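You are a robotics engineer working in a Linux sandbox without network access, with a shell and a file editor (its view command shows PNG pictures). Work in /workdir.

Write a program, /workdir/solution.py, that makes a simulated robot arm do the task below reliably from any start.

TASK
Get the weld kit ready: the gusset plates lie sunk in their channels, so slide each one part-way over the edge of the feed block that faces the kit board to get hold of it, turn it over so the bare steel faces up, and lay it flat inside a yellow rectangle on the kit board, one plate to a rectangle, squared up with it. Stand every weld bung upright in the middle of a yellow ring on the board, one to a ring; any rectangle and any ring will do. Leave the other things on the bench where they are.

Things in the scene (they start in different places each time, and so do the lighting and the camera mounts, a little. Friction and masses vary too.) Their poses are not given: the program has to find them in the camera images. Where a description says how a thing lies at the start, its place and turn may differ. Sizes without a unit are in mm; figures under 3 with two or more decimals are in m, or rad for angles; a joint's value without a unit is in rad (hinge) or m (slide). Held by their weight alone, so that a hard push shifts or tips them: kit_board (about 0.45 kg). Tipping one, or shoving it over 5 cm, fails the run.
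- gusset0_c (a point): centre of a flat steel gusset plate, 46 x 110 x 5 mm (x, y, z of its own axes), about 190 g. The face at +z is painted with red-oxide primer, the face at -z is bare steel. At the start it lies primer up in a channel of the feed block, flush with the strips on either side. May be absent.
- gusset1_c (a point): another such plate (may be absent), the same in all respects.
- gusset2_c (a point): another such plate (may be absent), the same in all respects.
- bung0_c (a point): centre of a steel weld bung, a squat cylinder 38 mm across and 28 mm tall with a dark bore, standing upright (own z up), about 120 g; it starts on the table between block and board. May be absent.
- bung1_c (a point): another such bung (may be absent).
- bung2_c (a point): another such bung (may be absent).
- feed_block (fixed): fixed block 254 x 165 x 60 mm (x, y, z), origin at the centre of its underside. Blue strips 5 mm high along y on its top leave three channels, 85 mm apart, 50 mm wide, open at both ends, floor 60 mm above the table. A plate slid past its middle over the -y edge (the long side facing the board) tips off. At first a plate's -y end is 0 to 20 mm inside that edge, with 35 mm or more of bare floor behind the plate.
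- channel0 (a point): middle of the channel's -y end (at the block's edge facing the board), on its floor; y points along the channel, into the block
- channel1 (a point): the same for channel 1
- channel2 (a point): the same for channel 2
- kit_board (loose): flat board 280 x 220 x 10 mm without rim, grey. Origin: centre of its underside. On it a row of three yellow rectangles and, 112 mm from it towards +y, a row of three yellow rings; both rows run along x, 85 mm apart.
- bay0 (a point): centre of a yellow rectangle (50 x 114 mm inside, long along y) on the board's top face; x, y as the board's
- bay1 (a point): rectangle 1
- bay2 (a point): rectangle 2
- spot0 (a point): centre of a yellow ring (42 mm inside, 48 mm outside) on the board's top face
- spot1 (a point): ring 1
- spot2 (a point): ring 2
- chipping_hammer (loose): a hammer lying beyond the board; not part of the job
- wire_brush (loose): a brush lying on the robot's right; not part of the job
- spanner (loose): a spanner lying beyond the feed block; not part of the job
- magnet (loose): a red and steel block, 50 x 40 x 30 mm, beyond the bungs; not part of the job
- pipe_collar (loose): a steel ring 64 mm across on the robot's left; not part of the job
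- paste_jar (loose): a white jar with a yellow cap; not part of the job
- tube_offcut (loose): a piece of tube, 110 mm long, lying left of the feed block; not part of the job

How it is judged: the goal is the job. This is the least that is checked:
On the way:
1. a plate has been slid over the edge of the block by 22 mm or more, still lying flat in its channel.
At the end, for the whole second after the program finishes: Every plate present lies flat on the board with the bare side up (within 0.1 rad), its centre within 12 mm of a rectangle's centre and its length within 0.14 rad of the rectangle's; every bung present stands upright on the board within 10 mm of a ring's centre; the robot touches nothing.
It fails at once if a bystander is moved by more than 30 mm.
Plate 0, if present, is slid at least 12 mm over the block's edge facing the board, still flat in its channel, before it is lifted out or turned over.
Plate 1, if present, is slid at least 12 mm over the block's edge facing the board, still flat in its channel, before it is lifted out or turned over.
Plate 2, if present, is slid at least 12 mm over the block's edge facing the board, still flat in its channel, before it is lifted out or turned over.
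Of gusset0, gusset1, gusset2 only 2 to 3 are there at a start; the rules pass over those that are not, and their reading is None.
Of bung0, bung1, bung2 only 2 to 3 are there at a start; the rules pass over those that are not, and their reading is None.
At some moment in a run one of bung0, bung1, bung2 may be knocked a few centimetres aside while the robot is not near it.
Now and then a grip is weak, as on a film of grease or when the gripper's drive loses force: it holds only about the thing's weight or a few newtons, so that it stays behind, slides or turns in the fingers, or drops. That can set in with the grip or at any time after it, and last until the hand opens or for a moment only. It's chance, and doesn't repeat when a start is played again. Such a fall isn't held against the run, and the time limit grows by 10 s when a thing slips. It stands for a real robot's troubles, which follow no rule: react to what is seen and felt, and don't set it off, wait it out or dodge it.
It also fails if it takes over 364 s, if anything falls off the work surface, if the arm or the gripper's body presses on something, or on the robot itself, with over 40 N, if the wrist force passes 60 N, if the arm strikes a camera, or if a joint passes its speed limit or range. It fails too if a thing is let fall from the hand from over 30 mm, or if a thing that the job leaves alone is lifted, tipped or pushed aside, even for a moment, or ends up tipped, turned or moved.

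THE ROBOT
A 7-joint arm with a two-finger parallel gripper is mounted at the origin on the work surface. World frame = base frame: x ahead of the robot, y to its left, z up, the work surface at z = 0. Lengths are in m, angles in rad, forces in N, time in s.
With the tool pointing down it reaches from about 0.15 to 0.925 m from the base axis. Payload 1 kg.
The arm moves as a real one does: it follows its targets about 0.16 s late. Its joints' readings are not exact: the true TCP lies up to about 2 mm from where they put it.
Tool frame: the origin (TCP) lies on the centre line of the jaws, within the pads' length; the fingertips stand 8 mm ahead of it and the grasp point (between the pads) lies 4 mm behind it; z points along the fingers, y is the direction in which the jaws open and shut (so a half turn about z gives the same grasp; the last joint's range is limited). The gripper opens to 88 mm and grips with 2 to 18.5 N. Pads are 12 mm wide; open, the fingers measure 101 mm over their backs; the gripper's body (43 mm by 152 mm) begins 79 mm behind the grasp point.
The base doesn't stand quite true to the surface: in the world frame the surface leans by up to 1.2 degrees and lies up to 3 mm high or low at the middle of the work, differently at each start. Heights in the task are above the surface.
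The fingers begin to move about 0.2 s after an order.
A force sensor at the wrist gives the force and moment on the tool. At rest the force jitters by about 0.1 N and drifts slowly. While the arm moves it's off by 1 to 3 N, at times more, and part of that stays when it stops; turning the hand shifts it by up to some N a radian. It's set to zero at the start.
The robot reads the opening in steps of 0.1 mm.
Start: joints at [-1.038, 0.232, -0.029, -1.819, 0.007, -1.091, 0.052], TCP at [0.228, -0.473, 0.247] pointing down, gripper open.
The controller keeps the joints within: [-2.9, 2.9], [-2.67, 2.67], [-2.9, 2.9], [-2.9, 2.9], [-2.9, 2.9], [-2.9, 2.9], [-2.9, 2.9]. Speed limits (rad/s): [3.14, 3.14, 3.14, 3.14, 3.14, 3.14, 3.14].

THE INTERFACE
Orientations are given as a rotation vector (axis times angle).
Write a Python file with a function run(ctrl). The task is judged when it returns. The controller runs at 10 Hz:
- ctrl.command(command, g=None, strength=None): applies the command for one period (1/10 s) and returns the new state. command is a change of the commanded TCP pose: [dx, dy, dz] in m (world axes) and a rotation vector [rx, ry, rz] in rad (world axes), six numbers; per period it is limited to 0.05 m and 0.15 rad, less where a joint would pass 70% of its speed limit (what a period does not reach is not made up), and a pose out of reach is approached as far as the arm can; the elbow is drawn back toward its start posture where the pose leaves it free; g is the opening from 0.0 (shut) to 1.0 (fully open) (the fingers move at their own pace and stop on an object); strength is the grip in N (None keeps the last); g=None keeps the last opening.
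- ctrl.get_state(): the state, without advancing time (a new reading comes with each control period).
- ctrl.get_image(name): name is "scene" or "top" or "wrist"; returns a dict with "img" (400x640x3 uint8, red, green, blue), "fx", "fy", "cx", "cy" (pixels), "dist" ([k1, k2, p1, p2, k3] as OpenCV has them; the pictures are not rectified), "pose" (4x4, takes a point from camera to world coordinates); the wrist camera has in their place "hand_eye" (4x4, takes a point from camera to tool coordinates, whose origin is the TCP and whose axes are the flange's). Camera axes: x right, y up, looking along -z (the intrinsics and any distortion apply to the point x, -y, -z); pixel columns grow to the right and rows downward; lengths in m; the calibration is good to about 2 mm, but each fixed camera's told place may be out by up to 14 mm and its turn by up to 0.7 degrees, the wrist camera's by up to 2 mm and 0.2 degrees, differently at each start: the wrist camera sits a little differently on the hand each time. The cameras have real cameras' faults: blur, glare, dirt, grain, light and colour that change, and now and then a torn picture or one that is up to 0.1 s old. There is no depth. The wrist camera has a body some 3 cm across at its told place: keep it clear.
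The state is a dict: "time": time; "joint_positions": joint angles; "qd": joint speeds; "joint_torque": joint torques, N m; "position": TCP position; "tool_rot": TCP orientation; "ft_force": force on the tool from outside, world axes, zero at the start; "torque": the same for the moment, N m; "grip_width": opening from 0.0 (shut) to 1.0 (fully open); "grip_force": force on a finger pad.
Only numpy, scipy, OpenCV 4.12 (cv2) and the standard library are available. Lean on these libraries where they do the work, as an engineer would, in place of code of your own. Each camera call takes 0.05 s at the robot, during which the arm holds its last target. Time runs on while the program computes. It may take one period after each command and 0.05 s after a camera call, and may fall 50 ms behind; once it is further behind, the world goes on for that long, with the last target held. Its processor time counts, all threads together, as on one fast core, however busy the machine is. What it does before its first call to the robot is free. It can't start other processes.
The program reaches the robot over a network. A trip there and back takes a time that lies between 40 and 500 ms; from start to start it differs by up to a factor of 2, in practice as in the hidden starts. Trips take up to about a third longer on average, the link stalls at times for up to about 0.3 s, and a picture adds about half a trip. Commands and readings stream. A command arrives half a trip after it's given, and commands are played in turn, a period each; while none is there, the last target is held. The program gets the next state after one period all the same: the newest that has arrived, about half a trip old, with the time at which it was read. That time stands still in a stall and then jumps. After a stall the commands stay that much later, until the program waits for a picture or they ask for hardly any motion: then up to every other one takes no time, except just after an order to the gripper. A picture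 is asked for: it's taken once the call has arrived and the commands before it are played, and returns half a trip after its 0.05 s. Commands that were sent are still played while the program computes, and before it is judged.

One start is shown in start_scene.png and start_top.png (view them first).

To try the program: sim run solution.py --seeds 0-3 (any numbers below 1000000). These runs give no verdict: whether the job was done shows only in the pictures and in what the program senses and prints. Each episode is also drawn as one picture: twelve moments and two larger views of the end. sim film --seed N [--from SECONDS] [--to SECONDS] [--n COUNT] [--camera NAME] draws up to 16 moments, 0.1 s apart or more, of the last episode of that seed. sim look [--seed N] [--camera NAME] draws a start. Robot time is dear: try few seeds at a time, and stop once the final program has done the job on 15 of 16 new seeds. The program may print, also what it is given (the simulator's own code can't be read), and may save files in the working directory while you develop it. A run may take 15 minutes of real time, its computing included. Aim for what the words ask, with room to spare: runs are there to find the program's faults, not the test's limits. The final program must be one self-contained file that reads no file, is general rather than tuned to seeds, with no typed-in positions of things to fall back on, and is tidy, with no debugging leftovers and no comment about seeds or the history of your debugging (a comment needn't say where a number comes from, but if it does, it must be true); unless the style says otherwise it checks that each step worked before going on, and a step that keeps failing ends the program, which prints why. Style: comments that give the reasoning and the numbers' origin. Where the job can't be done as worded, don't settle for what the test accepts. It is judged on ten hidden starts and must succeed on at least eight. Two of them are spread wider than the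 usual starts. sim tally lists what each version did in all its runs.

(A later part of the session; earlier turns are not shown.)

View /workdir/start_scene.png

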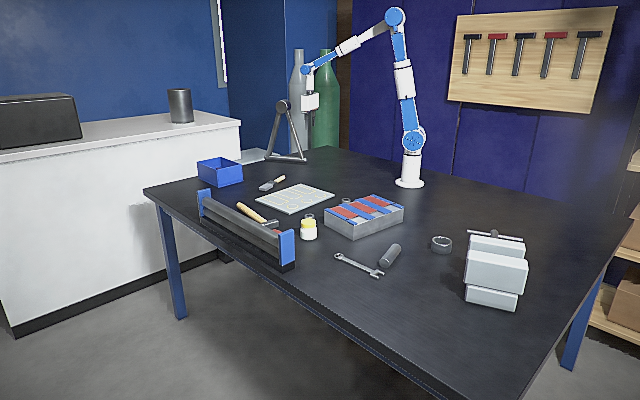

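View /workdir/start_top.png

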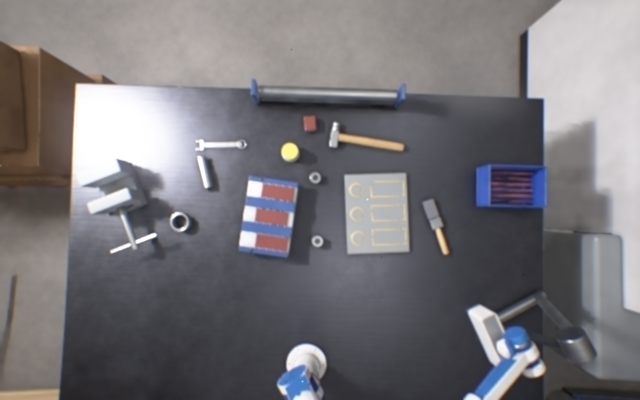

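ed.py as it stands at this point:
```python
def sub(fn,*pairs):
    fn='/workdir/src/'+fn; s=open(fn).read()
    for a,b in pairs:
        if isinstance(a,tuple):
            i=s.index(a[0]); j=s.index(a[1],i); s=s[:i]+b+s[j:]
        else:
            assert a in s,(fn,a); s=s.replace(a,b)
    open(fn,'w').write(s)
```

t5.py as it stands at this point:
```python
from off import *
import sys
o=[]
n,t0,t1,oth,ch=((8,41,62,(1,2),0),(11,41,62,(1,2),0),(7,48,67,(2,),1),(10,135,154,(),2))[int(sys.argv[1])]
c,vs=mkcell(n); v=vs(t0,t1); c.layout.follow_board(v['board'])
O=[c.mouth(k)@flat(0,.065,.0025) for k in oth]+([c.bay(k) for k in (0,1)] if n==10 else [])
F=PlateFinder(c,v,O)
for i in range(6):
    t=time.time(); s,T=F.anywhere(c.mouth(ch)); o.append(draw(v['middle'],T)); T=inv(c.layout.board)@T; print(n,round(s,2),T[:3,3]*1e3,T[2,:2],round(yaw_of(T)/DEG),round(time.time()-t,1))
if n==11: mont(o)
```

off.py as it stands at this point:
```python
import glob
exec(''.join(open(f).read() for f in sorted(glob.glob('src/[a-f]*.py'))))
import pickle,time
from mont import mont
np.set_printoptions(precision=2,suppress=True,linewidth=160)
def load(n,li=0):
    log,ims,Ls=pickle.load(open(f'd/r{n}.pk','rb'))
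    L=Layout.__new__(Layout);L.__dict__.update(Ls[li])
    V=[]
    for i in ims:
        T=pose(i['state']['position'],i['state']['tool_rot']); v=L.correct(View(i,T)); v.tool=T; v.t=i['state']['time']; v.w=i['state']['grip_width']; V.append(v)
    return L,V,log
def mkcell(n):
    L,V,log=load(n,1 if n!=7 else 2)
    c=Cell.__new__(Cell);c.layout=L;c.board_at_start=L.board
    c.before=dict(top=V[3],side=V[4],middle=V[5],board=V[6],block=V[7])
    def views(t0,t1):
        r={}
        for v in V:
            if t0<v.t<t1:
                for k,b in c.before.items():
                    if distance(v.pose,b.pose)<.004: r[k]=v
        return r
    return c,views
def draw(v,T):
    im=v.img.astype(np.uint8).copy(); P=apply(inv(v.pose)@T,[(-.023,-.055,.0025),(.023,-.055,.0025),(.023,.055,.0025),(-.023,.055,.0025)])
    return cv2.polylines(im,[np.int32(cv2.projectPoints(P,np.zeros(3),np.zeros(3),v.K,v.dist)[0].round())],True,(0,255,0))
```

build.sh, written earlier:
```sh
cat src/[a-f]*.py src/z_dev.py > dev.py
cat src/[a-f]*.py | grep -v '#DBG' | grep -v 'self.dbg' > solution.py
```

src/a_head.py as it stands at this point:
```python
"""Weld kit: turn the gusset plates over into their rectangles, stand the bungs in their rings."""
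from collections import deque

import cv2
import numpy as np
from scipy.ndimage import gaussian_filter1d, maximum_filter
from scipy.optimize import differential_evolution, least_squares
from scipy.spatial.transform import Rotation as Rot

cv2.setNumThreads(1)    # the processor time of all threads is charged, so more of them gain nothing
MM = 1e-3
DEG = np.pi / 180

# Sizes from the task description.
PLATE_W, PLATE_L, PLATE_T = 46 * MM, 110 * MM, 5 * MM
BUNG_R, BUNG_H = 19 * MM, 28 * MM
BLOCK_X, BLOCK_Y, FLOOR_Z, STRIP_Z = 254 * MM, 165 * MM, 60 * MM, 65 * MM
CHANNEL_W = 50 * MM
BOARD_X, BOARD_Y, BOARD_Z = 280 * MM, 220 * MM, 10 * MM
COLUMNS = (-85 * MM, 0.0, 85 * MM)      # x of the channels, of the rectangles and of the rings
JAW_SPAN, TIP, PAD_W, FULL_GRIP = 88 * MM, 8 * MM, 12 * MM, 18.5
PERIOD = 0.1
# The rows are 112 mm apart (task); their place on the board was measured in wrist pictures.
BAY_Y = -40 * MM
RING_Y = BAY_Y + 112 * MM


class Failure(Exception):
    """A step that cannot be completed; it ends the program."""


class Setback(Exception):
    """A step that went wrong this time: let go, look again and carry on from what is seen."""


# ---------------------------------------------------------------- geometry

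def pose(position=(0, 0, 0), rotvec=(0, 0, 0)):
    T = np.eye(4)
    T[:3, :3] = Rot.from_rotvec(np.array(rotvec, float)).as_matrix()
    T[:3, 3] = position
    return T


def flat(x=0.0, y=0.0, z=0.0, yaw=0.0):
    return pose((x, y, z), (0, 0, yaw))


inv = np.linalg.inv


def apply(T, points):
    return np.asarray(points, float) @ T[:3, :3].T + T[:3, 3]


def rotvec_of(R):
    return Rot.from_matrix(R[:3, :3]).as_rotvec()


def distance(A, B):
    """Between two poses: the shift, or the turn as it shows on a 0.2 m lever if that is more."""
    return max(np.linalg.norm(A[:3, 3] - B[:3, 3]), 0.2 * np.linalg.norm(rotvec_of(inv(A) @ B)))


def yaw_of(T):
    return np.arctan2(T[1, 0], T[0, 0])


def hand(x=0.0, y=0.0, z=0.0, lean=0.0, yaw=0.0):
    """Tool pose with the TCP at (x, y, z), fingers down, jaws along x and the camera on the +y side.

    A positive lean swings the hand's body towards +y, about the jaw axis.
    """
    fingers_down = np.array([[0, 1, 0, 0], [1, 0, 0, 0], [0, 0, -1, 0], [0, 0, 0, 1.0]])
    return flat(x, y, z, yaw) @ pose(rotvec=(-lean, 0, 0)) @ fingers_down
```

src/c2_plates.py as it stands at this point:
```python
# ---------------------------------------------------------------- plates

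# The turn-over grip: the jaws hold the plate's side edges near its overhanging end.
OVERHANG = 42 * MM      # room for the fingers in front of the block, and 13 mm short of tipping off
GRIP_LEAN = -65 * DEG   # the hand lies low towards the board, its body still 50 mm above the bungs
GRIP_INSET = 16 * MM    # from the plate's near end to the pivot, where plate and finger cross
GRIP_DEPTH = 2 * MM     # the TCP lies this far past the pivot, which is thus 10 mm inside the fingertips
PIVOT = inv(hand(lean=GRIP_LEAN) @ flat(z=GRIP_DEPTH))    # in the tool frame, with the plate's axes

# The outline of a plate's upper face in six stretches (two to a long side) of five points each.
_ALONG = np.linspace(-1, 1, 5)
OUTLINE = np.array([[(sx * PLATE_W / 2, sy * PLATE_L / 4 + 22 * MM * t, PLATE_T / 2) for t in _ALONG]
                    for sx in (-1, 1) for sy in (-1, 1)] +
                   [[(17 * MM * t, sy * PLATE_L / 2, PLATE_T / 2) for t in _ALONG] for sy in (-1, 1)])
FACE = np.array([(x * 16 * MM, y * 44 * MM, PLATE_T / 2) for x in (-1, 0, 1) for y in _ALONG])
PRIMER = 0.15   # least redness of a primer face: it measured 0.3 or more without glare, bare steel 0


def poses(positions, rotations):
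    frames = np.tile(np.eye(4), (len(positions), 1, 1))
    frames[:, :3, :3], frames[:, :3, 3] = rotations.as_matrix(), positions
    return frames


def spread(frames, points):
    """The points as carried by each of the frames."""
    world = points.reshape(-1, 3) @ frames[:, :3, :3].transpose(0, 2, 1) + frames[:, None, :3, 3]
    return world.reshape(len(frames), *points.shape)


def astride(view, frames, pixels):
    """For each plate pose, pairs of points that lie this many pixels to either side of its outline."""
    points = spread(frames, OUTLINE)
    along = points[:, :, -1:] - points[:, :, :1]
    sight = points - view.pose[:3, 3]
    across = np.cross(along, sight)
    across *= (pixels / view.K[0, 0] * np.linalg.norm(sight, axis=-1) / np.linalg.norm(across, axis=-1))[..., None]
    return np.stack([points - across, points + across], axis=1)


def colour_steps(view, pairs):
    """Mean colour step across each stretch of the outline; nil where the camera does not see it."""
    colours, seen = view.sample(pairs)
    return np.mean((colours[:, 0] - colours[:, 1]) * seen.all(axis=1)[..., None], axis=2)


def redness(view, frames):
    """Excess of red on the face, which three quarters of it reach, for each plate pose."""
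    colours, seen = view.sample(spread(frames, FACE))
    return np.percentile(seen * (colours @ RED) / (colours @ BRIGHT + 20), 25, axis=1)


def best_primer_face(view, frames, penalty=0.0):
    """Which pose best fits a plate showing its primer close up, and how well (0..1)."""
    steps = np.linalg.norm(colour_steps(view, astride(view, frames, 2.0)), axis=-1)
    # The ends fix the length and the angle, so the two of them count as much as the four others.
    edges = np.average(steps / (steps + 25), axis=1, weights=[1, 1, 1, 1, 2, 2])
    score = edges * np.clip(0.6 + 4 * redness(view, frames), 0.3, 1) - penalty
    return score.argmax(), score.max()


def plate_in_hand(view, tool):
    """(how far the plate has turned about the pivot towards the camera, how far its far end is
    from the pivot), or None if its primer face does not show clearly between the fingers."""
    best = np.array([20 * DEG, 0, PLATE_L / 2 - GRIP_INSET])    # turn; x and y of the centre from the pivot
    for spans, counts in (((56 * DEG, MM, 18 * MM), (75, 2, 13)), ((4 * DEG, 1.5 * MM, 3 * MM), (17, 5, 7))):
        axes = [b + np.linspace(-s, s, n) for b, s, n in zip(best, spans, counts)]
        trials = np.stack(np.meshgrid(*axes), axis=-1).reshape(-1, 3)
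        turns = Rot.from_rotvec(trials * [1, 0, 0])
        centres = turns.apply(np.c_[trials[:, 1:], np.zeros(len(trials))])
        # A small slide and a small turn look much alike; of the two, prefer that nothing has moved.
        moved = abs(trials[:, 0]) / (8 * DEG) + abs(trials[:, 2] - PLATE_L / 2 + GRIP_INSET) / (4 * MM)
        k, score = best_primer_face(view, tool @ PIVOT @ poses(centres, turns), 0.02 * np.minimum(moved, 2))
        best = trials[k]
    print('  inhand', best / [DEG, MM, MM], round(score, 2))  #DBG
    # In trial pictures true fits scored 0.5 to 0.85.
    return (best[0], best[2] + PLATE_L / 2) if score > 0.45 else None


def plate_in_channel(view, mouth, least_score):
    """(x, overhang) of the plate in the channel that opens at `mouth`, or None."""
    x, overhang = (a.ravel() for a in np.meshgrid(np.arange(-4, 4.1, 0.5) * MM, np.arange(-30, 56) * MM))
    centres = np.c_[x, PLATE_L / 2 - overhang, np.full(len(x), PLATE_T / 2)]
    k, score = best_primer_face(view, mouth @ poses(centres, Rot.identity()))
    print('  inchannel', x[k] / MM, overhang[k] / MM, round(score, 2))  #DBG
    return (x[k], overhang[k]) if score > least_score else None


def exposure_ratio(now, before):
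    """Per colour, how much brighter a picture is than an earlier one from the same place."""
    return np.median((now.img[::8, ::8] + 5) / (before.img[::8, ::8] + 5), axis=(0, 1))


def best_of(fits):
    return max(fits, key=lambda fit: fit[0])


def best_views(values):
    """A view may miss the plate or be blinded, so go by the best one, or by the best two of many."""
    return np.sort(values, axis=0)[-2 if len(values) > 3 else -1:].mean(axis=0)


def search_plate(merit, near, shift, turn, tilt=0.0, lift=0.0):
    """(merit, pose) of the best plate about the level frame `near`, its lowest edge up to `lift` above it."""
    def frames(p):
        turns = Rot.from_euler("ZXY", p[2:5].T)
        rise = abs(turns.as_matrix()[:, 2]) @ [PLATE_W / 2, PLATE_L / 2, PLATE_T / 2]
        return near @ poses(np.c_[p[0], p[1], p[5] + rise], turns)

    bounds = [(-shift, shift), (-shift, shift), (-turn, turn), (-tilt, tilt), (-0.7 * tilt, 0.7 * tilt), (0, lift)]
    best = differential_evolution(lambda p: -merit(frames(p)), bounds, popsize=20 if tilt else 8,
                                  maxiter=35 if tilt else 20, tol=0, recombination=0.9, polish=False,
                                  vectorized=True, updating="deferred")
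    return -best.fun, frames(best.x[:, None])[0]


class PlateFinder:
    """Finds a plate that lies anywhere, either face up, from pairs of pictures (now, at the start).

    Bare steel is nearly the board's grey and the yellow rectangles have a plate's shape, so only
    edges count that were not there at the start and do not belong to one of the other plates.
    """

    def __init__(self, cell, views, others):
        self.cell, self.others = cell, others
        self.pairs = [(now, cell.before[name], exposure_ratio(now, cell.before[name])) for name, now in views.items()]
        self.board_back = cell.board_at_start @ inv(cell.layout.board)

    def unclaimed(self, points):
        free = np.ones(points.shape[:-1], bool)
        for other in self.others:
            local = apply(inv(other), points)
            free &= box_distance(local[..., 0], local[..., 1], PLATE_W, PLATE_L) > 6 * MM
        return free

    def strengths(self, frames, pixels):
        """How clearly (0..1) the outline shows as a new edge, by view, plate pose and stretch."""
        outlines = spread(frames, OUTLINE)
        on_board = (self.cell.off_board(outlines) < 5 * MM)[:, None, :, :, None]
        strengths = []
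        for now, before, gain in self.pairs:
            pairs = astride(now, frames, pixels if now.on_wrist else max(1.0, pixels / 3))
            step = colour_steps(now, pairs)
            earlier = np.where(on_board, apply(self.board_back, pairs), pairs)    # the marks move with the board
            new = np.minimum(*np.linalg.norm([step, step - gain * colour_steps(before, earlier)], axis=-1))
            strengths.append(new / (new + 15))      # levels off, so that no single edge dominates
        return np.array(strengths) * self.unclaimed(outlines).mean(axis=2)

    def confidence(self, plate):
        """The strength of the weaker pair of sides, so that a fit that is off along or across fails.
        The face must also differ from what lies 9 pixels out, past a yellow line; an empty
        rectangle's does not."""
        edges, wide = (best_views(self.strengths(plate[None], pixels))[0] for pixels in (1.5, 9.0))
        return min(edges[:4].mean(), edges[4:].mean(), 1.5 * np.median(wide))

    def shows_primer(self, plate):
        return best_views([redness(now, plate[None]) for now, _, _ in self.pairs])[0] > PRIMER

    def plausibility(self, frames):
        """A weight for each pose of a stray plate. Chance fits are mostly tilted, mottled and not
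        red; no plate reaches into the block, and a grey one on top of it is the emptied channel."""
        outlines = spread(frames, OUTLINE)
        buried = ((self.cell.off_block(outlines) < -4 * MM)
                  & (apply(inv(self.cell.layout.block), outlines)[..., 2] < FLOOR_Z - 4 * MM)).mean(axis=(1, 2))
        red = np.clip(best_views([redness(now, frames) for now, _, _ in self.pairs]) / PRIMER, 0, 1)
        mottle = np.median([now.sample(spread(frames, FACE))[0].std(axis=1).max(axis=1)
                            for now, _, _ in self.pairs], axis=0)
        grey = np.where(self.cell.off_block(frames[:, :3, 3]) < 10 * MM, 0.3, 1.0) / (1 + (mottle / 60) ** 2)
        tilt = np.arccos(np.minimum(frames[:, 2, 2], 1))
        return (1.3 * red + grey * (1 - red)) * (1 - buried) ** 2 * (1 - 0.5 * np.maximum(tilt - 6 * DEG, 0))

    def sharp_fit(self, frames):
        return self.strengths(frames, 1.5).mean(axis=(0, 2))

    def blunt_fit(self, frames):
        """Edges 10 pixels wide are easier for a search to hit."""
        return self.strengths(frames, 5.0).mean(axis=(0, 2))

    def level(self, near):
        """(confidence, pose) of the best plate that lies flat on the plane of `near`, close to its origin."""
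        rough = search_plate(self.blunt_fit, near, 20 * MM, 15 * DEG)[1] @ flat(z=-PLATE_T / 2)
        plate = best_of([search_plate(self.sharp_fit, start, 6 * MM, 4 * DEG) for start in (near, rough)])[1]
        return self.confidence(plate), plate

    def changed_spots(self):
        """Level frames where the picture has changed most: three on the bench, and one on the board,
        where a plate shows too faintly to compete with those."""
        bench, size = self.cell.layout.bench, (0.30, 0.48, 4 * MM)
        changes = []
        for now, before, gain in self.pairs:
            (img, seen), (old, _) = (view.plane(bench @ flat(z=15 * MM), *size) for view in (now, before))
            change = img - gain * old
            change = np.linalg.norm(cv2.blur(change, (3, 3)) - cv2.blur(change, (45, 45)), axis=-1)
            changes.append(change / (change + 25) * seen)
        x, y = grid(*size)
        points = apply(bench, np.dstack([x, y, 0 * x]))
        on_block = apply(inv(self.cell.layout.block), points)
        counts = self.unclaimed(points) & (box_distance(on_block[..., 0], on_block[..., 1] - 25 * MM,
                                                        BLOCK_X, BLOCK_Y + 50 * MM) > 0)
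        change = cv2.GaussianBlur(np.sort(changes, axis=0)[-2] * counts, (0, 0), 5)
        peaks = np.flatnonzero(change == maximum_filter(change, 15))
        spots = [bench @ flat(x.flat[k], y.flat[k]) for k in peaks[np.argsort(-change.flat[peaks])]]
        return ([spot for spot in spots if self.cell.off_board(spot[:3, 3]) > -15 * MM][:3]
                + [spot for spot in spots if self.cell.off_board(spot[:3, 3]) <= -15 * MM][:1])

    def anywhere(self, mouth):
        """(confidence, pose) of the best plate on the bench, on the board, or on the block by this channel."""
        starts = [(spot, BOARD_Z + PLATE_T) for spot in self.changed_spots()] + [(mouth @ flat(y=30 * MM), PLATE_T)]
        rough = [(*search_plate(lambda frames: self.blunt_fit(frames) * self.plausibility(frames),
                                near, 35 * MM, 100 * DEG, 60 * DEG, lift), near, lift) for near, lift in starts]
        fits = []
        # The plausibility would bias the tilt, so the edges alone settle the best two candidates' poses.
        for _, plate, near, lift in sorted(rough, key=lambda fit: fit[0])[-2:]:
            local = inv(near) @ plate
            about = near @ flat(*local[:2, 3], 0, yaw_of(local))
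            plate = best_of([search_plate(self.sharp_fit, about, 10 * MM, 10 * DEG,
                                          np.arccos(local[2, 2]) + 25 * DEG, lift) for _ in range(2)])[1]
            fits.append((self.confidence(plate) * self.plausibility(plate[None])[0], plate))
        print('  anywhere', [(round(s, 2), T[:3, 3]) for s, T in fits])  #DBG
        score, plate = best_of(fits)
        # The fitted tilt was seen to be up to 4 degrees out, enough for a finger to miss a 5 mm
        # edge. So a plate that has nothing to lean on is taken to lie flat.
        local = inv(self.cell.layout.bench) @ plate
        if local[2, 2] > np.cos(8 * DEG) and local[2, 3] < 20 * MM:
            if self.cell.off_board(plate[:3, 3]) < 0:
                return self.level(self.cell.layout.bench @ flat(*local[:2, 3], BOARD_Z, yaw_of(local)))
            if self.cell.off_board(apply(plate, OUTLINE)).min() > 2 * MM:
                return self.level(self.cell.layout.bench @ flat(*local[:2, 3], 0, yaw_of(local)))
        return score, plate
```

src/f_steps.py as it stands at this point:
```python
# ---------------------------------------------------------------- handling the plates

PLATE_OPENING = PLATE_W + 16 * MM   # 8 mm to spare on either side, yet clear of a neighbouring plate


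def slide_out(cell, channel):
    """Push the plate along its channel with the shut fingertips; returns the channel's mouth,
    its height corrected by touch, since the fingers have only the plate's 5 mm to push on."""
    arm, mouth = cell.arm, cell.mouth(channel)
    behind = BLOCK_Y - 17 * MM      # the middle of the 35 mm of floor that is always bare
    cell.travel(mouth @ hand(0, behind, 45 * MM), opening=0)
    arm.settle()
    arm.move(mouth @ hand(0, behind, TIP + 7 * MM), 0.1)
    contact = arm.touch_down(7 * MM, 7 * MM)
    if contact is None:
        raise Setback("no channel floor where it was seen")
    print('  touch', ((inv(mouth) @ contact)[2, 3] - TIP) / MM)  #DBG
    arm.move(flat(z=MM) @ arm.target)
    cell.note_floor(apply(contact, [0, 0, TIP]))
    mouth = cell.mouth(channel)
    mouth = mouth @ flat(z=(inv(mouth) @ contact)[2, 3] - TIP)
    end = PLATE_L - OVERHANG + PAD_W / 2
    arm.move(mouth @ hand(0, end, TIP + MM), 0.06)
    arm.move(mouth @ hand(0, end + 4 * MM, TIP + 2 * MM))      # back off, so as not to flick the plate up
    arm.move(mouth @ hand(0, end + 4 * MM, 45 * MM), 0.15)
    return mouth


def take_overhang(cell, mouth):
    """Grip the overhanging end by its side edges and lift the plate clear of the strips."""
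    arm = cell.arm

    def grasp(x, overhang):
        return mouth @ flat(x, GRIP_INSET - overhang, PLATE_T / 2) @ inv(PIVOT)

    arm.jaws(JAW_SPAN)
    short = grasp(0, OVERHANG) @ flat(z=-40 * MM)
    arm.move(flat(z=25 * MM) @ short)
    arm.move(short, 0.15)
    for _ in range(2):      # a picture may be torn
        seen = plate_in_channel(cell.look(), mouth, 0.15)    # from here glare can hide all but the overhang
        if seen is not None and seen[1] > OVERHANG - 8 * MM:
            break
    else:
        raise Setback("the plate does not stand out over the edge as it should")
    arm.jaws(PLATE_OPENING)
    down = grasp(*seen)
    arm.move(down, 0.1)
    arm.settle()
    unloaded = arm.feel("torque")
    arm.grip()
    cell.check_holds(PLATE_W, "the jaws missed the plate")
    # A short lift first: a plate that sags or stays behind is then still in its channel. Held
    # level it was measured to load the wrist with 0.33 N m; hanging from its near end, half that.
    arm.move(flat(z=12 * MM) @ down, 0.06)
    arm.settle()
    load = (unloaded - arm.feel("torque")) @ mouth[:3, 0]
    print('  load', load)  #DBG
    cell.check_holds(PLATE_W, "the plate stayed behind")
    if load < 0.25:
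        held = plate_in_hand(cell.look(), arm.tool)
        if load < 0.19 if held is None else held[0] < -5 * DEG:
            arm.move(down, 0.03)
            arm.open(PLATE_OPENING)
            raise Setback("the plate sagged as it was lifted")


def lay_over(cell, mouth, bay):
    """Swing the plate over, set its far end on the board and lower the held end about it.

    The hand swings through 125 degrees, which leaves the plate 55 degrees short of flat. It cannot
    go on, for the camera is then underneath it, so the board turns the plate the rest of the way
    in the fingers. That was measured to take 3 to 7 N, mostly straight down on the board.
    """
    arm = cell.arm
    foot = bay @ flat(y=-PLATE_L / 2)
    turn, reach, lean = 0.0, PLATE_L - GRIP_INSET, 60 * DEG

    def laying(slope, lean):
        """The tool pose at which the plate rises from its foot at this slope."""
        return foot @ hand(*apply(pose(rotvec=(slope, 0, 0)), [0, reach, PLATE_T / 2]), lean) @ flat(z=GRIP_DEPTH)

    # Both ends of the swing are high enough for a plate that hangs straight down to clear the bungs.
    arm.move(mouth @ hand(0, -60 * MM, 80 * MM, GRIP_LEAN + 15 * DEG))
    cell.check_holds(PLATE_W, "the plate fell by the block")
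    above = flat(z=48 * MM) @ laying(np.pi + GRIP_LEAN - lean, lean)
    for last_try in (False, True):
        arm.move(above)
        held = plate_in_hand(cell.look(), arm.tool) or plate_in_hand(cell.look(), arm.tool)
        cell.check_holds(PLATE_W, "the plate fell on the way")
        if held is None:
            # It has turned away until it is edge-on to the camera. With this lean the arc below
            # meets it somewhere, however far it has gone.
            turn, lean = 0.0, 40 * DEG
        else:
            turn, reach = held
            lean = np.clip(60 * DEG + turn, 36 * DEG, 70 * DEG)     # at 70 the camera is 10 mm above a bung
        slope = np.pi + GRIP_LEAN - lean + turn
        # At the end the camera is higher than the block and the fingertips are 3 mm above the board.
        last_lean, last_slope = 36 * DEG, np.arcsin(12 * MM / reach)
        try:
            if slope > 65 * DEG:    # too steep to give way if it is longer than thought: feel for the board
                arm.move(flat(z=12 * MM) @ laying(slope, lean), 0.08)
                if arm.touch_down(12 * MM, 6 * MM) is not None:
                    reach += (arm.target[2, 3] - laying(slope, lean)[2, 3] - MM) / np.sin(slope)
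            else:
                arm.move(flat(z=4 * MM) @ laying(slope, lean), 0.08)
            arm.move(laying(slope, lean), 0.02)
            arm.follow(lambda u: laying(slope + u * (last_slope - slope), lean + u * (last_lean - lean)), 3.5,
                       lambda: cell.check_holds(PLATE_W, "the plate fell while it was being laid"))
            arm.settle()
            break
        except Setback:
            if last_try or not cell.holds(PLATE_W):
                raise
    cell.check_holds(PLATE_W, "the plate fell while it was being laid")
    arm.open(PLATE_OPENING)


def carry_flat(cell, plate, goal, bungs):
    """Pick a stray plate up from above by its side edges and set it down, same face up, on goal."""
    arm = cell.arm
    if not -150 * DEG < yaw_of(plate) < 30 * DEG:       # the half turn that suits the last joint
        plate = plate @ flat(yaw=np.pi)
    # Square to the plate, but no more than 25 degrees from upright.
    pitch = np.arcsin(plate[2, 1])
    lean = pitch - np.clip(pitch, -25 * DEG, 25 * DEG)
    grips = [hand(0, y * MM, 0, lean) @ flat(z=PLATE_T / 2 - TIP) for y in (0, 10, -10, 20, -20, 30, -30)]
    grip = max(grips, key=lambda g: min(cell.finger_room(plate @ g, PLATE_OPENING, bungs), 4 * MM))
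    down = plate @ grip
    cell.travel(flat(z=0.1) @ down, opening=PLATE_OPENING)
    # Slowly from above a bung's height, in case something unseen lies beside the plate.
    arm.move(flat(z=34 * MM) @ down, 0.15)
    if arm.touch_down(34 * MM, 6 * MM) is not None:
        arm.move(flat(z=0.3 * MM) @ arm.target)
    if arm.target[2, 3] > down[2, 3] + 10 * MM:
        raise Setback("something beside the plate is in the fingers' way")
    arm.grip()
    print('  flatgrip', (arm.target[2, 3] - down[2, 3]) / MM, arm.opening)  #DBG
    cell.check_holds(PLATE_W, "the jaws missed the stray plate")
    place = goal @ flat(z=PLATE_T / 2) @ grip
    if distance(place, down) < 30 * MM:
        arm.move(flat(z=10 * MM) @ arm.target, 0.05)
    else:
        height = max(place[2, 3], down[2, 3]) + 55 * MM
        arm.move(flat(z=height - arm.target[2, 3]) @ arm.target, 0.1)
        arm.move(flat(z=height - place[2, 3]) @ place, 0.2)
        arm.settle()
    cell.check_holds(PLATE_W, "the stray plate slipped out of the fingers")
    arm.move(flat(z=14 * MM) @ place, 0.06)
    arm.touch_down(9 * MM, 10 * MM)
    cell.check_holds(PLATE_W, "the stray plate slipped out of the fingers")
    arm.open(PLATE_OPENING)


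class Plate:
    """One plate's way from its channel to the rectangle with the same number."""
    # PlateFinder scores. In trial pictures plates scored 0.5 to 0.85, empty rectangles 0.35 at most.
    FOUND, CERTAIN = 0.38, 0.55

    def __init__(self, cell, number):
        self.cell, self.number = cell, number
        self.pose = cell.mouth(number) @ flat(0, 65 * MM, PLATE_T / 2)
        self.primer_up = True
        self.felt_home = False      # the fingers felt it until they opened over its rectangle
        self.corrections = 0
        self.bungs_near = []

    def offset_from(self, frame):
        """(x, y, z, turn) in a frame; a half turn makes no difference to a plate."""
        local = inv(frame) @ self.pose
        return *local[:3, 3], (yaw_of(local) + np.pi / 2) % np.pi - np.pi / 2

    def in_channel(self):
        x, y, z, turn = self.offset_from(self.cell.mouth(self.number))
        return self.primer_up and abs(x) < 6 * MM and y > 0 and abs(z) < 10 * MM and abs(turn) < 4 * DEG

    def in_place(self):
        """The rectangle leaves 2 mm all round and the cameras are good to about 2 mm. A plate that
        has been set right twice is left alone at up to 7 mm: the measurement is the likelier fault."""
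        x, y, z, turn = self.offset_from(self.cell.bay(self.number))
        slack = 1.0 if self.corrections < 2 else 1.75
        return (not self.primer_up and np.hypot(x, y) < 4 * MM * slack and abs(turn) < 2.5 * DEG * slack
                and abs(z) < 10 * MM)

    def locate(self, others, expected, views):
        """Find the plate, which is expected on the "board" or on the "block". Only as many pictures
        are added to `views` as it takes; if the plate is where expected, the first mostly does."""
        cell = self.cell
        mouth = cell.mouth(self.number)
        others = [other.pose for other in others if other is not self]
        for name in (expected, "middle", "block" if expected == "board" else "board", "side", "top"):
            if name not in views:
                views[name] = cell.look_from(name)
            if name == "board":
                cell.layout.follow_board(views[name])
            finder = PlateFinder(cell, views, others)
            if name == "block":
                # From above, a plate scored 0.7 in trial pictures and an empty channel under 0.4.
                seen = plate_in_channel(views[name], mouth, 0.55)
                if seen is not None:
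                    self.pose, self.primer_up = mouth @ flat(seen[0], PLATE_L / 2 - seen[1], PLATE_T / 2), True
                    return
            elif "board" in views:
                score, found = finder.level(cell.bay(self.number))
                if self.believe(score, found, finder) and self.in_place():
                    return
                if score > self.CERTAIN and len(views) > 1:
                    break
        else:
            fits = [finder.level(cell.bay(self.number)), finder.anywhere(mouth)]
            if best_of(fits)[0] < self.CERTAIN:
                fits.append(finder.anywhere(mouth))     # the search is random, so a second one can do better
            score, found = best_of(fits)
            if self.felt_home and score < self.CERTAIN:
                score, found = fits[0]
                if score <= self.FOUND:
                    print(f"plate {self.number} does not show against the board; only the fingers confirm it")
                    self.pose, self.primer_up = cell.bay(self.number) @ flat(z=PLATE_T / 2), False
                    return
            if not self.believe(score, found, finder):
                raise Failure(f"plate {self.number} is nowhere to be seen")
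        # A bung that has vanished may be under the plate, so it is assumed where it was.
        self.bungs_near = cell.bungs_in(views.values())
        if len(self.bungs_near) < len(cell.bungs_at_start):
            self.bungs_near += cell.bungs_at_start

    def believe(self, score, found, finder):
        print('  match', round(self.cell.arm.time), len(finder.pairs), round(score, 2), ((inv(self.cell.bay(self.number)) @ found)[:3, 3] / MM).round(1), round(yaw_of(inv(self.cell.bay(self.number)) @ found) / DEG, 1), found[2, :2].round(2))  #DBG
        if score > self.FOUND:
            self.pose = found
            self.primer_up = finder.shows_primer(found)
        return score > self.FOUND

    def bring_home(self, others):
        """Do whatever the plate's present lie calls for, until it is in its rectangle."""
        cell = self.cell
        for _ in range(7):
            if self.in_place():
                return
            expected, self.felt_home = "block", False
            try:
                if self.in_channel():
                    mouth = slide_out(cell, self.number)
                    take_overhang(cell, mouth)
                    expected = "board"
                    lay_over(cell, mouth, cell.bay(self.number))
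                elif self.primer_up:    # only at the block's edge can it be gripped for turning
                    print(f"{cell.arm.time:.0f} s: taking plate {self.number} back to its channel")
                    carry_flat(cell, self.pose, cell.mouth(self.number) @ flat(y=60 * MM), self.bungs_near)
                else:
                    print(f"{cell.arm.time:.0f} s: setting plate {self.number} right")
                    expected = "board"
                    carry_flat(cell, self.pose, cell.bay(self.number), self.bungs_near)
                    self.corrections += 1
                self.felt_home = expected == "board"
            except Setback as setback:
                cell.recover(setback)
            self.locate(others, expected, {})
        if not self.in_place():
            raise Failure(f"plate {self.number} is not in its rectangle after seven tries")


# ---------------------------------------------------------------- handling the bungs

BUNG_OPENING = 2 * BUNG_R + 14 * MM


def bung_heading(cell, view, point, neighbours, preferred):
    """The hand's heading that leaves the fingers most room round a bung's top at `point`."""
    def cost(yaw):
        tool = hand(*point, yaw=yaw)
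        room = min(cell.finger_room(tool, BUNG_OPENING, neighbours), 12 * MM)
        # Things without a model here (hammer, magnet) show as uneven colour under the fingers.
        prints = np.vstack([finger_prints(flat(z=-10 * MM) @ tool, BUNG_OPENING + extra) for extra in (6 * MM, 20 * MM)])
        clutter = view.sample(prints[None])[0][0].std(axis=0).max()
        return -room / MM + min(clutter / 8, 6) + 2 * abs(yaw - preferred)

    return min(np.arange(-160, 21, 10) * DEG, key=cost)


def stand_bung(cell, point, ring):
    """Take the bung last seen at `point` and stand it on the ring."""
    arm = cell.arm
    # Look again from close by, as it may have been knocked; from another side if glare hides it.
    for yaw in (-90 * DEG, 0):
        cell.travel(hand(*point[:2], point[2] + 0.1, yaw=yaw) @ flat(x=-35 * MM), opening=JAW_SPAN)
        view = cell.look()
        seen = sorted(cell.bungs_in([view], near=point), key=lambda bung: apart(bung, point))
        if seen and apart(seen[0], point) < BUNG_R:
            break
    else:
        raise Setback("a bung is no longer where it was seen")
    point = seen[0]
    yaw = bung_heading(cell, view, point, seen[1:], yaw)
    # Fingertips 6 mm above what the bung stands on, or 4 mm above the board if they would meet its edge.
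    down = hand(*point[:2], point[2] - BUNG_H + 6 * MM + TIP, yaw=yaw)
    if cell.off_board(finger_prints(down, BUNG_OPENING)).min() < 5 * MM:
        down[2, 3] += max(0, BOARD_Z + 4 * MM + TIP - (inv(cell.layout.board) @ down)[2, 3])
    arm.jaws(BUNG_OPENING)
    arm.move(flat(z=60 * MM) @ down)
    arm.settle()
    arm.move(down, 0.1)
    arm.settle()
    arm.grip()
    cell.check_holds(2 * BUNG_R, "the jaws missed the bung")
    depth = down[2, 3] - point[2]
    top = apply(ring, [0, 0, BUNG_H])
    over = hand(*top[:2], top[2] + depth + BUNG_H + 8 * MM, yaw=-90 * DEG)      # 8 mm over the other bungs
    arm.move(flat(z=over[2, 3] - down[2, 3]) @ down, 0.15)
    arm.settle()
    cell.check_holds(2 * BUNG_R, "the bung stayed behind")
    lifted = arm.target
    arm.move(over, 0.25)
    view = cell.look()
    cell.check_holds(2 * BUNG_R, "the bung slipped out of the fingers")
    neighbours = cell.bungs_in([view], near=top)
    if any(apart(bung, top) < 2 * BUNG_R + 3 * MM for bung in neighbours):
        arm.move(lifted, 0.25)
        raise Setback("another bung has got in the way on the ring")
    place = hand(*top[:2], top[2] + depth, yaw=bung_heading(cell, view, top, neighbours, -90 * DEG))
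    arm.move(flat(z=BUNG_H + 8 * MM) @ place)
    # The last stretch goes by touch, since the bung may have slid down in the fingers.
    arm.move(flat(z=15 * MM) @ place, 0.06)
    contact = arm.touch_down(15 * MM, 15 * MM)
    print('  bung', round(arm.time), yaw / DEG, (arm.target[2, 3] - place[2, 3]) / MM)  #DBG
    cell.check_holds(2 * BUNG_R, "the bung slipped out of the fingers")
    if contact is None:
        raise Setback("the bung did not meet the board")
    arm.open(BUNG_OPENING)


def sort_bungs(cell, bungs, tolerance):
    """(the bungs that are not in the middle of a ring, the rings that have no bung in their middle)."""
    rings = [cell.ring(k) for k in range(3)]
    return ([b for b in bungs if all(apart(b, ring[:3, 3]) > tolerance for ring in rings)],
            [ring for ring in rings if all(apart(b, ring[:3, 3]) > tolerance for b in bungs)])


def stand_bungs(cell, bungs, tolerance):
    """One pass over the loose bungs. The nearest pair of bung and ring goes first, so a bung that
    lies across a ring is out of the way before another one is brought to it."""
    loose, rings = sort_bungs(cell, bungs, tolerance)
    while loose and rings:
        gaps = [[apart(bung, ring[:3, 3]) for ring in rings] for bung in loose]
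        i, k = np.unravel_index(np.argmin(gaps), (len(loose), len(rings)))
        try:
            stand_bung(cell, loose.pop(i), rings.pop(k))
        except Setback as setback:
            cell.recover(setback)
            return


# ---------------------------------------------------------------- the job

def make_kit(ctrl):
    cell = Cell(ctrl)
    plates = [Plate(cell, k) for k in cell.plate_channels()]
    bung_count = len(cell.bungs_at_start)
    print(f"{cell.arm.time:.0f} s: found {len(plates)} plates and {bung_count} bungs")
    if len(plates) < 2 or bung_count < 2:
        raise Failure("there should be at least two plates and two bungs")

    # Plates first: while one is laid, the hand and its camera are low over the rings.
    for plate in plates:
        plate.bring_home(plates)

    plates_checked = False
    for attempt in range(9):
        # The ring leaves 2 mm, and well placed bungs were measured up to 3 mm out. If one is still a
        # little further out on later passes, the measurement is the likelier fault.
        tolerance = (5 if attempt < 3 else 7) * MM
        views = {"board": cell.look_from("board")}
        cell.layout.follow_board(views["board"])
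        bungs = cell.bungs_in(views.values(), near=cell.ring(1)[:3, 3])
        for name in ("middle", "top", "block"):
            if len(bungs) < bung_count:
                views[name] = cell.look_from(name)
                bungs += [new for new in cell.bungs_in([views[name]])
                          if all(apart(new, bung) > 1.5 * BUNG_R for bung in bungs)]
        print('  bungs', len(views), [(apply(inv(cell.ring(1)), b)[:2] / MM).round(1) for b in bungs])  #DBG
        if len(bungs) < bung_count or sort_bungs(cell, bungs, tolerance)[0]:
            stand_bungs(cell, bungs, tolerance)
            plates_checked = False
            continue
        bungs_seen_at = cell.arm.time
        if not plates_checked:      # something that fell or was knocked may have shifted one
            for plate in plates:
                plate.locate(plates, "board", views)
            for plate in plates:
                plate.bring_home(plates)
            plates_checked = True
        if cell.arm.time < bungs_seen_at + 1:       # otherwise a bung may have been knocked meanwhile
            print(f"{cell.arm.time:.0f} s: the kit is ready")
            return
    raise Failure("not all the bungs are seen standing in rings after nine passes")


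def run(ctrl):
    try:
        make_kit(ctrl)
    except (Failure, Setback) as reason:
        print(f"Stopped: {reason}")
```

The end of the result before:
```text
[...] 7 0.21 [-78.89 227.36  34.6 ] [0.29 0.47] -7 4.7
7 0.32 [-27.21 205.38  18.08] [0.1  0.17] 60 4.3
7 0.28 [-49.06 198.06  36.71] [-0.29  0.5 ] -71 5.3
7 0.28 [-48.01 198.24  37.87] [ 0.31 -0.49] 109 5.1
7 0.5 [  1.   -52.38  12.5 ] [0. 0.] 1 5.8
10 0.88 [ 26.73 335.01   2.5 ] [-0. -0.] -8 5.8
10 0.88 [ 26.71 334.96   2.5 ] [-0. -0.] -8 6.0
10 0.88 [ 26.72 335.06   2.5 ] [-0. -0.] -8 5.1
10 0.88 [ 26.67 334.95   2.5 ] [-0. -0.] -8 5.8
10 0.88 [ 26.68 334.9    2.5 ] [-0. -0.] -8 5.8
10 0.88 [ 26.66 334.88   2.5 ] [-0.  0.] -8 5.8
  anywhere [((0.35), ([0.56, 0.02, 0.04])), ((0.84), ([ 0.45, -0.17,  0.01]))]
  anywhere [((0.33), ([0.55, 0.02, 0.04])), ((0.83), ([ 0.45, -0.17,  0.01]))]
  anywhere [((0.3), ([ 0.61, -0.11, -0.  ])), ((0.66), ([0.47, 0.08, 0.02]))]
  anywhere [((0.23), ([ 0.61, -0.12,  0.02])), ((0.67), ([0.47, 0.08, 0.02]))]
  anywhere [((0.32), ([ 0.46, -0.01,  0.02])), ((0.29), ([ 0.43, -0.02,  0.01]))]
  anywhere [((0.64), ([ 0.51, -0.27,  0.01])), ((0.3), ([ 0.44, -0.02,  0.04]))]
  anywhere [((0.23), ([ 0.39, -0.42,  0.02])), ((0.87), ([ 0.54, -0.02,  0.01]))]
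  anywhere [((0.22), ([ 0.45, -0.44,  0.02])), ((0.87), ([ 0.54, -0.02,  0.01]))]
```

```bash
cd /workdir; python3 - <<'E'
from ed import sub
sub('a_head.py',('from collections import deque\n','from collections import deque\nfrom copy import copy\n'))
sub('c2_plates.py',
(('def exposure_ratio','def best_of'),'''def exposed_like(now, before):
    """The earlier view from the same place, its colours' histograms matched to the new one's."""
    levels = np.linspace(0, 100, 51)
    new, old = (np.percentile(view.img[::4, ::4], levels, axis=(0, 1)).T for view in (now, before))
    matched = copy(before)
    matched.img = np.float32(np.dstack([np.interp(before.img[..., c], old[c], new[c]) for c in range(3)]))
    return matched


'''),
('(now, cell.before[name], exposure_ratio(now, cell.before[name]))','(now, exposed_like(now, cell.before[name]))'),
('now, before, gain in','now, before in'),('now, _, _ in','now, _ in'),('img - gain * old','img - old'),
('''            new = np.minimum(*np.linalg.norm([step, step - gain * colour_steps(before, earlier)], axis=-1))
''','''            old_step = colour_steps(before, earlier)
            size, old_size, change = np.linalg.norm([step, old_step, step - old_step], axis=-1)
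            new = np.clip(change - 0.25 * old_size, 0, size)     # the light alone changes an edge somewhat
'''),
('''        return self.strengths(frames, 1.5).mean(axis=(0, 2))''','''        """A plate is too narrow to show a slight roll, so in doubt it has none."""
        return self.strengths(frames, 1.5).mean(axis=(0, 2)) * (1 - 0.3 * abs(frames[:, 2, 0]))'''))
E
for i in 0 1 2 3; do OMP_NUM_THREADS=1 python3 t5.py $i > d/o$i & done; wait; cat d/o? | grep -v anyw
cat > t7.py <<'E'
from off import *
for n,t0,t1 in ((8,41,62),(8,280,290),(9,41,60),(7,48,67),(7,100,119),(7,193,212),(5,47,50),(5,143,146),(6,50,54),(6,208,212),(10,50,58)):
    c,vs=mkcell(n); v=vs(t0,t1); c.layout.follow_board(v['board'])
    for names in (['board'],['board','middle'],list(v))[:len(v)]:
        F=PlateFinder(c,{k:v[k] for k in names},[]); r=[]
        for k in range(3):
            a=[F.level(c.bay(k)) for _ in range(2)]
            r.append(' '.join('%.2f(%.0f,%.0f,%.0f)'%(s,*(inv(c.bay(k))@T)[:2,3]*1e3,yaw_of(inv(c.bay(k))@T)/DEG) for s,T in a))
        print(n,t0,len(names),' | '.join(r))
E
python3 t7.py
```

```text
8 0.88 [-54.41 165.5    6.35] [ 0.02 -0.04] -6 5.8
8 0.87 [-54.52 165.62   6.51] [ 0.01 -0.04] -6 5.8
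8 0.89 [-54.4  165.7    6.42] [ 0.03 -0.05] -6 6.0
8 0.89 [-54.23 165.26   6.5 ] [ 0.02 -0.06] -6 4.4
8 0.87 [-54.5  165.34   5.78] [ 0.01 -0.05] -6 5.0
8 0.89 [-54.41 165.28   6.61] [ 0.01 -0.05] -6 5.2
11 0.58 [-93.06 424.51  24.08] [ 0.01 -0.39] -5 5.5
11 0.54 [-108.69  390.83    2.5 ] [ 0. -0.] -17 6.3
11 0.56 [-93.27 424.79  24.  ] [ 0.01 -0.39] -5 6.0
11 0.58 [-93.25 424.53  23.92] [ 0.01 -0.39] -5 5.4
11 0.58 [-93.28 424.5   23.75] [ 0.01 -0.38] -5 5.6
11 0.58 [-93.25 424.37  23.85] [ 0.01 -0.38] -5 4.1
7 0.27 [-44.43 203.45  13.99] [-0.01 -0.18] 79 5.6
7 0.58 [  2.35 -49.89  12.88] [ 0.   -0.14] 2 5.4
7 0.27 [-44.53 203.29  13.82] [0.01 0.17] -102 5.9
7 0.29 [-47.48 193.17  42.67] [0.02 0.48] -85 5.1
7 0.28 [-47.27 202.22  29.23] [0.01 0.41] -70 5.7
7 0.27 [-44.59 203.27  13.82] [0.01 0.17] -102 4.9
10 0.88 [ 26.81 335.11   2.5 ] [-0. -0.] -8 5.5
10 0.88 [ 26.76 335.06   2.5 ] [-0. -0.] -8 5.1
10 0.88 [ 26.72 335.21   2.5 ] [-0. -0.] -8 5.5
10 0.88 [ 26.77 334.98   2.5 ] [-0. -0.] -8 5.2
10 0.88 [ 26.8  335.09   2.5 ] [-0. -0.] -8 4.0
10 0.88 [ 26.81 335.09   2.5 ] [-0. -0.] -8 4.4
8 41 1 0.00(16,-14,14) 0.00(0,16,-14) | 0.08(18,-14,-10) 0.00(19,8,-12) | 0.00(-9,8,14) 0.00(9,10,-4)
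8 41 2 0.15(4,4,-1) 0.15(4,4,-1) | 0.00(-4,-4,-0) 0.00(-4,-4,0) | 0.04(-15,13,-3) 0.06(13,-13,0)
8 41 5 0.16(-18,10,1) 0.17(-18,10,1) | 0.15(-3,3,1) 0.15(15,19,-7) | 0.14(18,7,3) 0.14(18,6,2)
8 280 1 0.80(2,-2,1) 0.80(2,-2,1) | 0.82(1,-1,0) 0.82(1,-1,0) | 0.80(2,-1,0) 0.80(2,-1,0)
9 41 1 0.78(4,-1,9) 0.78(4,-2,9) | 0.06(-25,-19,2) 0.07(-26,-19,3) | 0.01(-3,-4,-1) 0.02(-3,-4,-0)
9 41 2 0.73(3,-2,9) 0.74(3,-2,10) | 0.03(-25,1,2) 0.04(-26,-19,6) | 0.04(-2,2,1) 0.03(4,2,-1)
9 41 5 0.78(3,-1,10) 0.78(3,-1,9) | 0.03(-26,-12,6) 0.03(-26,-12,6) | 0.04(-2,2,1) 0.04(-2,2,0)
7 48 1 0.00(-7,-13,5) 0.00(2,-15,4) | 0.00(2,-3,0) 0.00(2,-3,0) | 0.00(12,-12,13) 0.00(7,-13,18)
7 48 2 0.01(1,1,-0) 0.02(1,1,-0) | 0.49(6,-3,1) 0.49(6,-3,1) | 0.08(4,1,0) 0.08(4,1,0)
7 48 5 0.08(25,-12,0) 0.05(1,-0,1) | 0.61(4,3,4) 0.61(3,3,4) | 0.07(-2,-2,-0) 0.08(4,-2,1)
7 100 1 0.00(9,-13,-4) 0.00(19,-10,-13) | 0.00(3,-18,2) 0.00(3,-18,2) | 0.00(-1,-2,-0) 0.00(-6,-2,0)
7 100 2 0.10(1,1,-0) 0.10(1,1,-0) | 0.52(6,-3,1) 0.52(5,-3,1) | 0.52(-1,-5,-0) 0.52(-1,-5,-0)
7 100 5 0.09(1,1,-0) 0.10(1,1,-0) | 0.65(1,-1,-1) 0.64(1,-1,-1) | 0.58(-1,0,-1) 0.58(-1,0,-1)
7 193 1 0.02(-20,26,-9) 0.00(-5,-19,11) | 0.00(2,-3,1) 0.00(2,-3,1) | 0.00(-5,-1,1) 0.00(-5,-1,1)
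7 193 2 0.13(1,1,0) 0.13(1,1,1) | 0.57(1,1,-1) 0.57(1,1,-1) | 0.56(-1,-5,-0) 0.56(-1,0,-1)
7 193 5 0.05(1,3,-0) 0.05(1,3,-0) | 0.66(1,2,-1) 0.66(1,2,-1) | 0.61(-1,1,-1) 0.61(-1,1,-1)
5 47 1 0.62(1,-1,1) 0.62(1,-1,1) | 0.03(-24,-12,-1) 0.04(-24,-7,2) | 0.00(23,-11,10) 0.00(8,-13,-0)
5 143 1 0.60(1,-1,1) 0.60(1,-2,1) | 0.12(-24,22,1) 0.06(-3,4,-1) | 0.68(1,0,-1) 0.68(1,0,-1)
6 50 1 0.73(1,-2,0) 0.73(1,-2,0) | 0.00(-23,-12,0) 0.00(-21,-12,4) | 0.00(-6,-3,3) 0.00(14,-19,-5)
6 208 1 0.77(1,-2,0) 0.77(1,-2,0) | 0.73(1,-1,0) 0.73(1,-1,0) | 0.60(2,2,1) 0.60(2,2,1)
10 50 1 0.68(1,-8,2) 0.67(1,-8,2) | 0.01(-22,-18,3) 0.01(-23,-17,4) | 0.00(18,-5,13) 0.00(19,-15,11)
10 50 2 0.67(1,-8,3) 0.67(1,-8,3) | 0.04(-2,-0,-2) 0.00(-1,0,-0) | 0.03(-2,1,-1) 0.05(-2,7,0)
```

```bash
cd /workdir; python3 - <<'E'
from ed import sub
sub('c2_plates.py',('self.strengths(frames, 5.0).mean(axis=(0, 2))','best_views(self.strengths(frames, 5.0).mean(axis=2))'))
sub('f_steps.py',
('0.5 to 0.85, empty rectangles 0.35 at most','0.5 to 0.9, empty rectangles under 0.2'),('0.38, 0.55','0.35, 0.62'),
('''        self.corrections = 0
''','''        self.confidence = 0.0
        self.corrections = 0
'''),
('''            self.pose = found
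''','''            self.pose, self.confidence = found, score
'''),
(('        """The rectangle leaves 2 mm','        return (not self.primer_up'),'''        """The rectangle leaves 2 mm all round and the cameras are good to about 2 mm. Up to 7 mm
        is let pass where the measurement is the likelier fault: if the plate shows only faintly
        (such fits were seen to be 5 mm out), or if it has been set right twice already."""
        x, y, z, turn = self.offset_from(self.cell.bay(self.number))
        slack = 1.75 if self.corrections >= 2 or (self.felt_home and self.confidence < self.CERTAIN) else 1.0
'''),
('if self.felt_home and score < self.CERTAIN:','if self.felt_home and score < self.CERTAIN:     # too weak to contradict the fingers'),
('''        held = plate_in_hand(cell.look(), arm.tool) or plate_in_hand(cell.look(), arm.tool)
        cell.check_holds(PLATE_W, "the plate fell on the way")
''','''        view = cell.look()
        cell.check_holds(PLATE_W, "the plate fell on the way")
        held = plate_in_hand(view, arm.tool) or plate_in_hand(cell.look(), arm.tool)
'''))
E
for i in 0 1 2 3; do OMP_NUM_THREADS=1 python3 t5.py $i > d/o$i & done; wait; cat d/o? | grep -v anyw; sh build.sh
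mk(){ (cat dev.py inj.py; echo "PLAN=$2") > i$1.py; sim run i$1.py --seeds $1 | sed 's/np.float64//g;s/array//g;s/np.int64//g'; }
mk 5 "{1:('drop',25,5)}"; mk 1 "{1:('weak',40,300),2:('weak',66,8),3:('weak',66,8),5:('drop',26,5)}"
```

```text
8 0.89 [-54.43 165.12   6.49] [ 0.02 -0.06] -6 5.8
8 0.88 [-54.18 165.29   6.24] [ 0.02 -0.05] -6 4.7
8 0.89 [-54.4  165.31   6.36] [ 0.02 -0.05] -6 5.5
8 0.88 [-54.29 165.49   6.16] [ 0.02 -0.05] -6 5.7
8 0.88 [-54.48 165.29   6.21] [ 0.01 -0.05] -6 5.2
8 0.89 [-54.68 165.59   6.13] [ 0.02 -0.05] -6 5.2
11 0.59 [-93.34 424.37  23.49] [ 0.01 -0.38] -5 6.0
11 0.58 [-93.3  424.33  23.6 ] [ 0.01 -0.38] -5 5.2
11 0.58 [-93.23 424.45  23.87] [ 0.01 -0.38] -5 5.7
11 0.59 [-93.43 424.31  23.71] [ 0.01 -0.38] -5 4.9
11 0.53 [-108.65  390.84    2.5 ] [ 0. -0.] -17 5.7
11 0.53 [-108.69  390.82    2.5 ] [-0. -0.] -17 4.9
7 0.61 [  0.42 -37.1   12.5 ] [-0.  0.] -1 6.1
7 0.61 [  0.35 -37.18  12.5 ] [-0.  0.] -1 5.7
7 0.61 [  0.43 -37.    12.5 ] [-0.  0.] -1 5.6
7 0.61 [  0.38 -37.07  12.5 ] [-0. -0.] -1 4.3
7 0.61 [  0.4  -37.27  12.5 ] [-0.  0.] -1 4.9
7 0.61 [  0.39 -36.99  12.5 ] [-0.  0.] -1 5.8
10 0.88 [ 26.72 335.06   2.5 ] [-0. -0.] -8 5.4
10 0.88 [ 26.73 335.11   2.5 ] [ 0. -0.] -8 4.4
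10 0.88 [ 26.8  334.97   2.5 ] [-0. -0.] -8 4.8
10 0.88 [ 26.8  335.03   2.5 ] [-0. -0.] -8 4.4
10 0.88 [ 26.77 334.97   2.5 ] [-0. -0.] -8 5.0
10 0.88 [ 26.81 335.17   2.5 ] [-0. -0.] -8 4.7
seed 5: ran (213.8 s, 2.68 s of it while the program computed)
  peaks (forces smoothed over 0.04 s; joint_speed as a share of its limit): {'wrist_N': 10.87, 'joint_speed': 0.49}
  printed:
      fit {'board': (3), 'block': (2)} [  -3.2   18.     5.6   31.1  283.4  -51.7  -33.9 -283.4 -135.6   -4.2    0.5   -5.6   -0.1    3.3   -9.7   -1.1    1.1   -0.6   -2.    -0.2   -4.2]
    17 s: found 3 plates and 3 bungs
      touch 0.42248053711662487
      inchannel 2.5 40.0 0.7
      load 0.13351326784213166
      inhand [ 0.8243 -0.25   20.    ] 0.56
      INJECT drop 35.8
    36 s: the plate fell by the block
      match 40 1 0.0 [ 3.5 -2.8  2.5] -0.1 [-0.01  0.02]
      match 44 2 0.0 [-19.1  16.    2.5] 10.6 [-0.    0.02]
      inchannel -0.5 43.0 0.74
      touch 0.05154924281169926
      inchannel 1.5 42.0 0.69
      load 0.2957999377132278
      inhand [ 1.3243  1.     38.    ] 0.77
      match 80 1 0.7 [ 0.9 -1.6  2.5] 0.1 [-0.01  0.02]
      touch 0.44728487739173484
      inchannel 2.5 40.0 0.72
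      load 0.39872676355068104
      inhand [-3.7162  0.25   38.    ] 0.77
      match 115 1 0.7 [ 2.1 -1.4  2.5] 0.7 [-0.01  0.02]
      touch 0.8598458745816273
      inchannel 2.0 40.0 0.72
      load 0.4029327590655341
      inhand [ 0.3243  0.25   39.    ] 0.79
      match 149 1 0.77 [ 2.5 -2.4  2.5] 0.1 [-0.01  0.02]
      bungs 2 [([-81.5, 316.2]), ([ 72.6, 177.8]), ([-70.6, 117.8])]
      bung 170 -90.0 0.3163380894016902
      bung 187 -80.0 0.2518776621212061
      bung 207 -90.0 0.625618042299339
      bungs 1 [([-85.8,   0.4]), ([86.6,  1.8]), ([1. , 0.1])]
      match 212 1 0.71 [ 0.7 -1.3  2.5] -0.0 [-0.01  0.02]
      match 212 1 0.7 [ 2.2 -1.5  2.5] 0.7 [-0.01  0.02]
      match 212 1 0.76 [ 2.4 -2.4  2.5] 0.0 [-0.01  0.02]
    212 s: the kit is ready
    rec 12
seed 5 drawn, picture: /workdir/pics/film_17_5.png
1 run
seed 1: ran (200.42 s, 2.52 s of it while the program computed)
  peaks (forces smoothed over 0.04 s; joint_speed as a share of its limit): {'wrist_N': 40.49, 'joint_speed': 0.51}
  printed:
      fit {'board': (3), 'block': (3)} [  -0.4    1.4   19.7   43.   141.4  106.7  -30.2 -173.9  -28.5    4.5   -5.2   -5.4    1.8    9.8    1.9    0.3   -0.4   -0.1    0.3    0.7   -0. ]
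    15 s: found 2 plates and 3 bungs
      touch 0.09085304134883593
      inchannel 1.5 40.0 0.7
      load 0.422291739308889
      INJECT weak 34.2917
      inhand [30.6081 -0.25   43.    ] 0.76
      match 51 1 0.77 [ 0.6 16.9  2.5] -0.4 [-0.02  0.  ]
      match 55 2 0.77 [ 0.4 16.8  2.5] 0.5 [-0.02  0.  ]
    55 s: setting plate 0 right
      flatgrip 1.2800165724106831 0.0452582841579664
      match 76 1 0.54 [-0.8  0.3  2.5] -0.5 [-0.02  0.  ]
      touch 0.3104018049511423
      inchannel 1.5 41.0 0.75
      load 0.3274678043371989
      inhand [ 0.3243 -0.25   39.    ] 0.84
      INJECT weak 98.9583
      inhand [37.1486 -0.25   24.    ] 0.67
      match 118 1 0.64 [ 2.9 -1.1  2.5] 1.1 [-0.02  0.  ]
      bungs 2 [([204.5,  52. ]), ([-73.9,  88.7]), ([-26.4, 131.3])]
      bung 138 -90.0 0.4531284877615921
      INJECT drop 148.0667
    150 s: the bung slipped out of the fingers
      bungs 2 [([ 86.2, -21. ]), ([-84.,   1.]), ([-26.1, 131.3])]
      bung 172 -90.0 0.31050716142518725
      bung 194 10.0 1.0413004528388967
      bungs 1 [([-85.,   1.]), ([86.,  2.]), ([2., 1.])]
      match 199 1 0.54 [-1.   0.2  2.5] -0.3 [-0.02  0.  ]
      match 199 1 0.62 [ 2.9 -0.8  2.5] 0.9 [-0.02  0.  ]
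    199 s: the kit is ready
    rec 13
seed 1 drawn, picture: /workdir/pics/film_18_1.png
1 run
```

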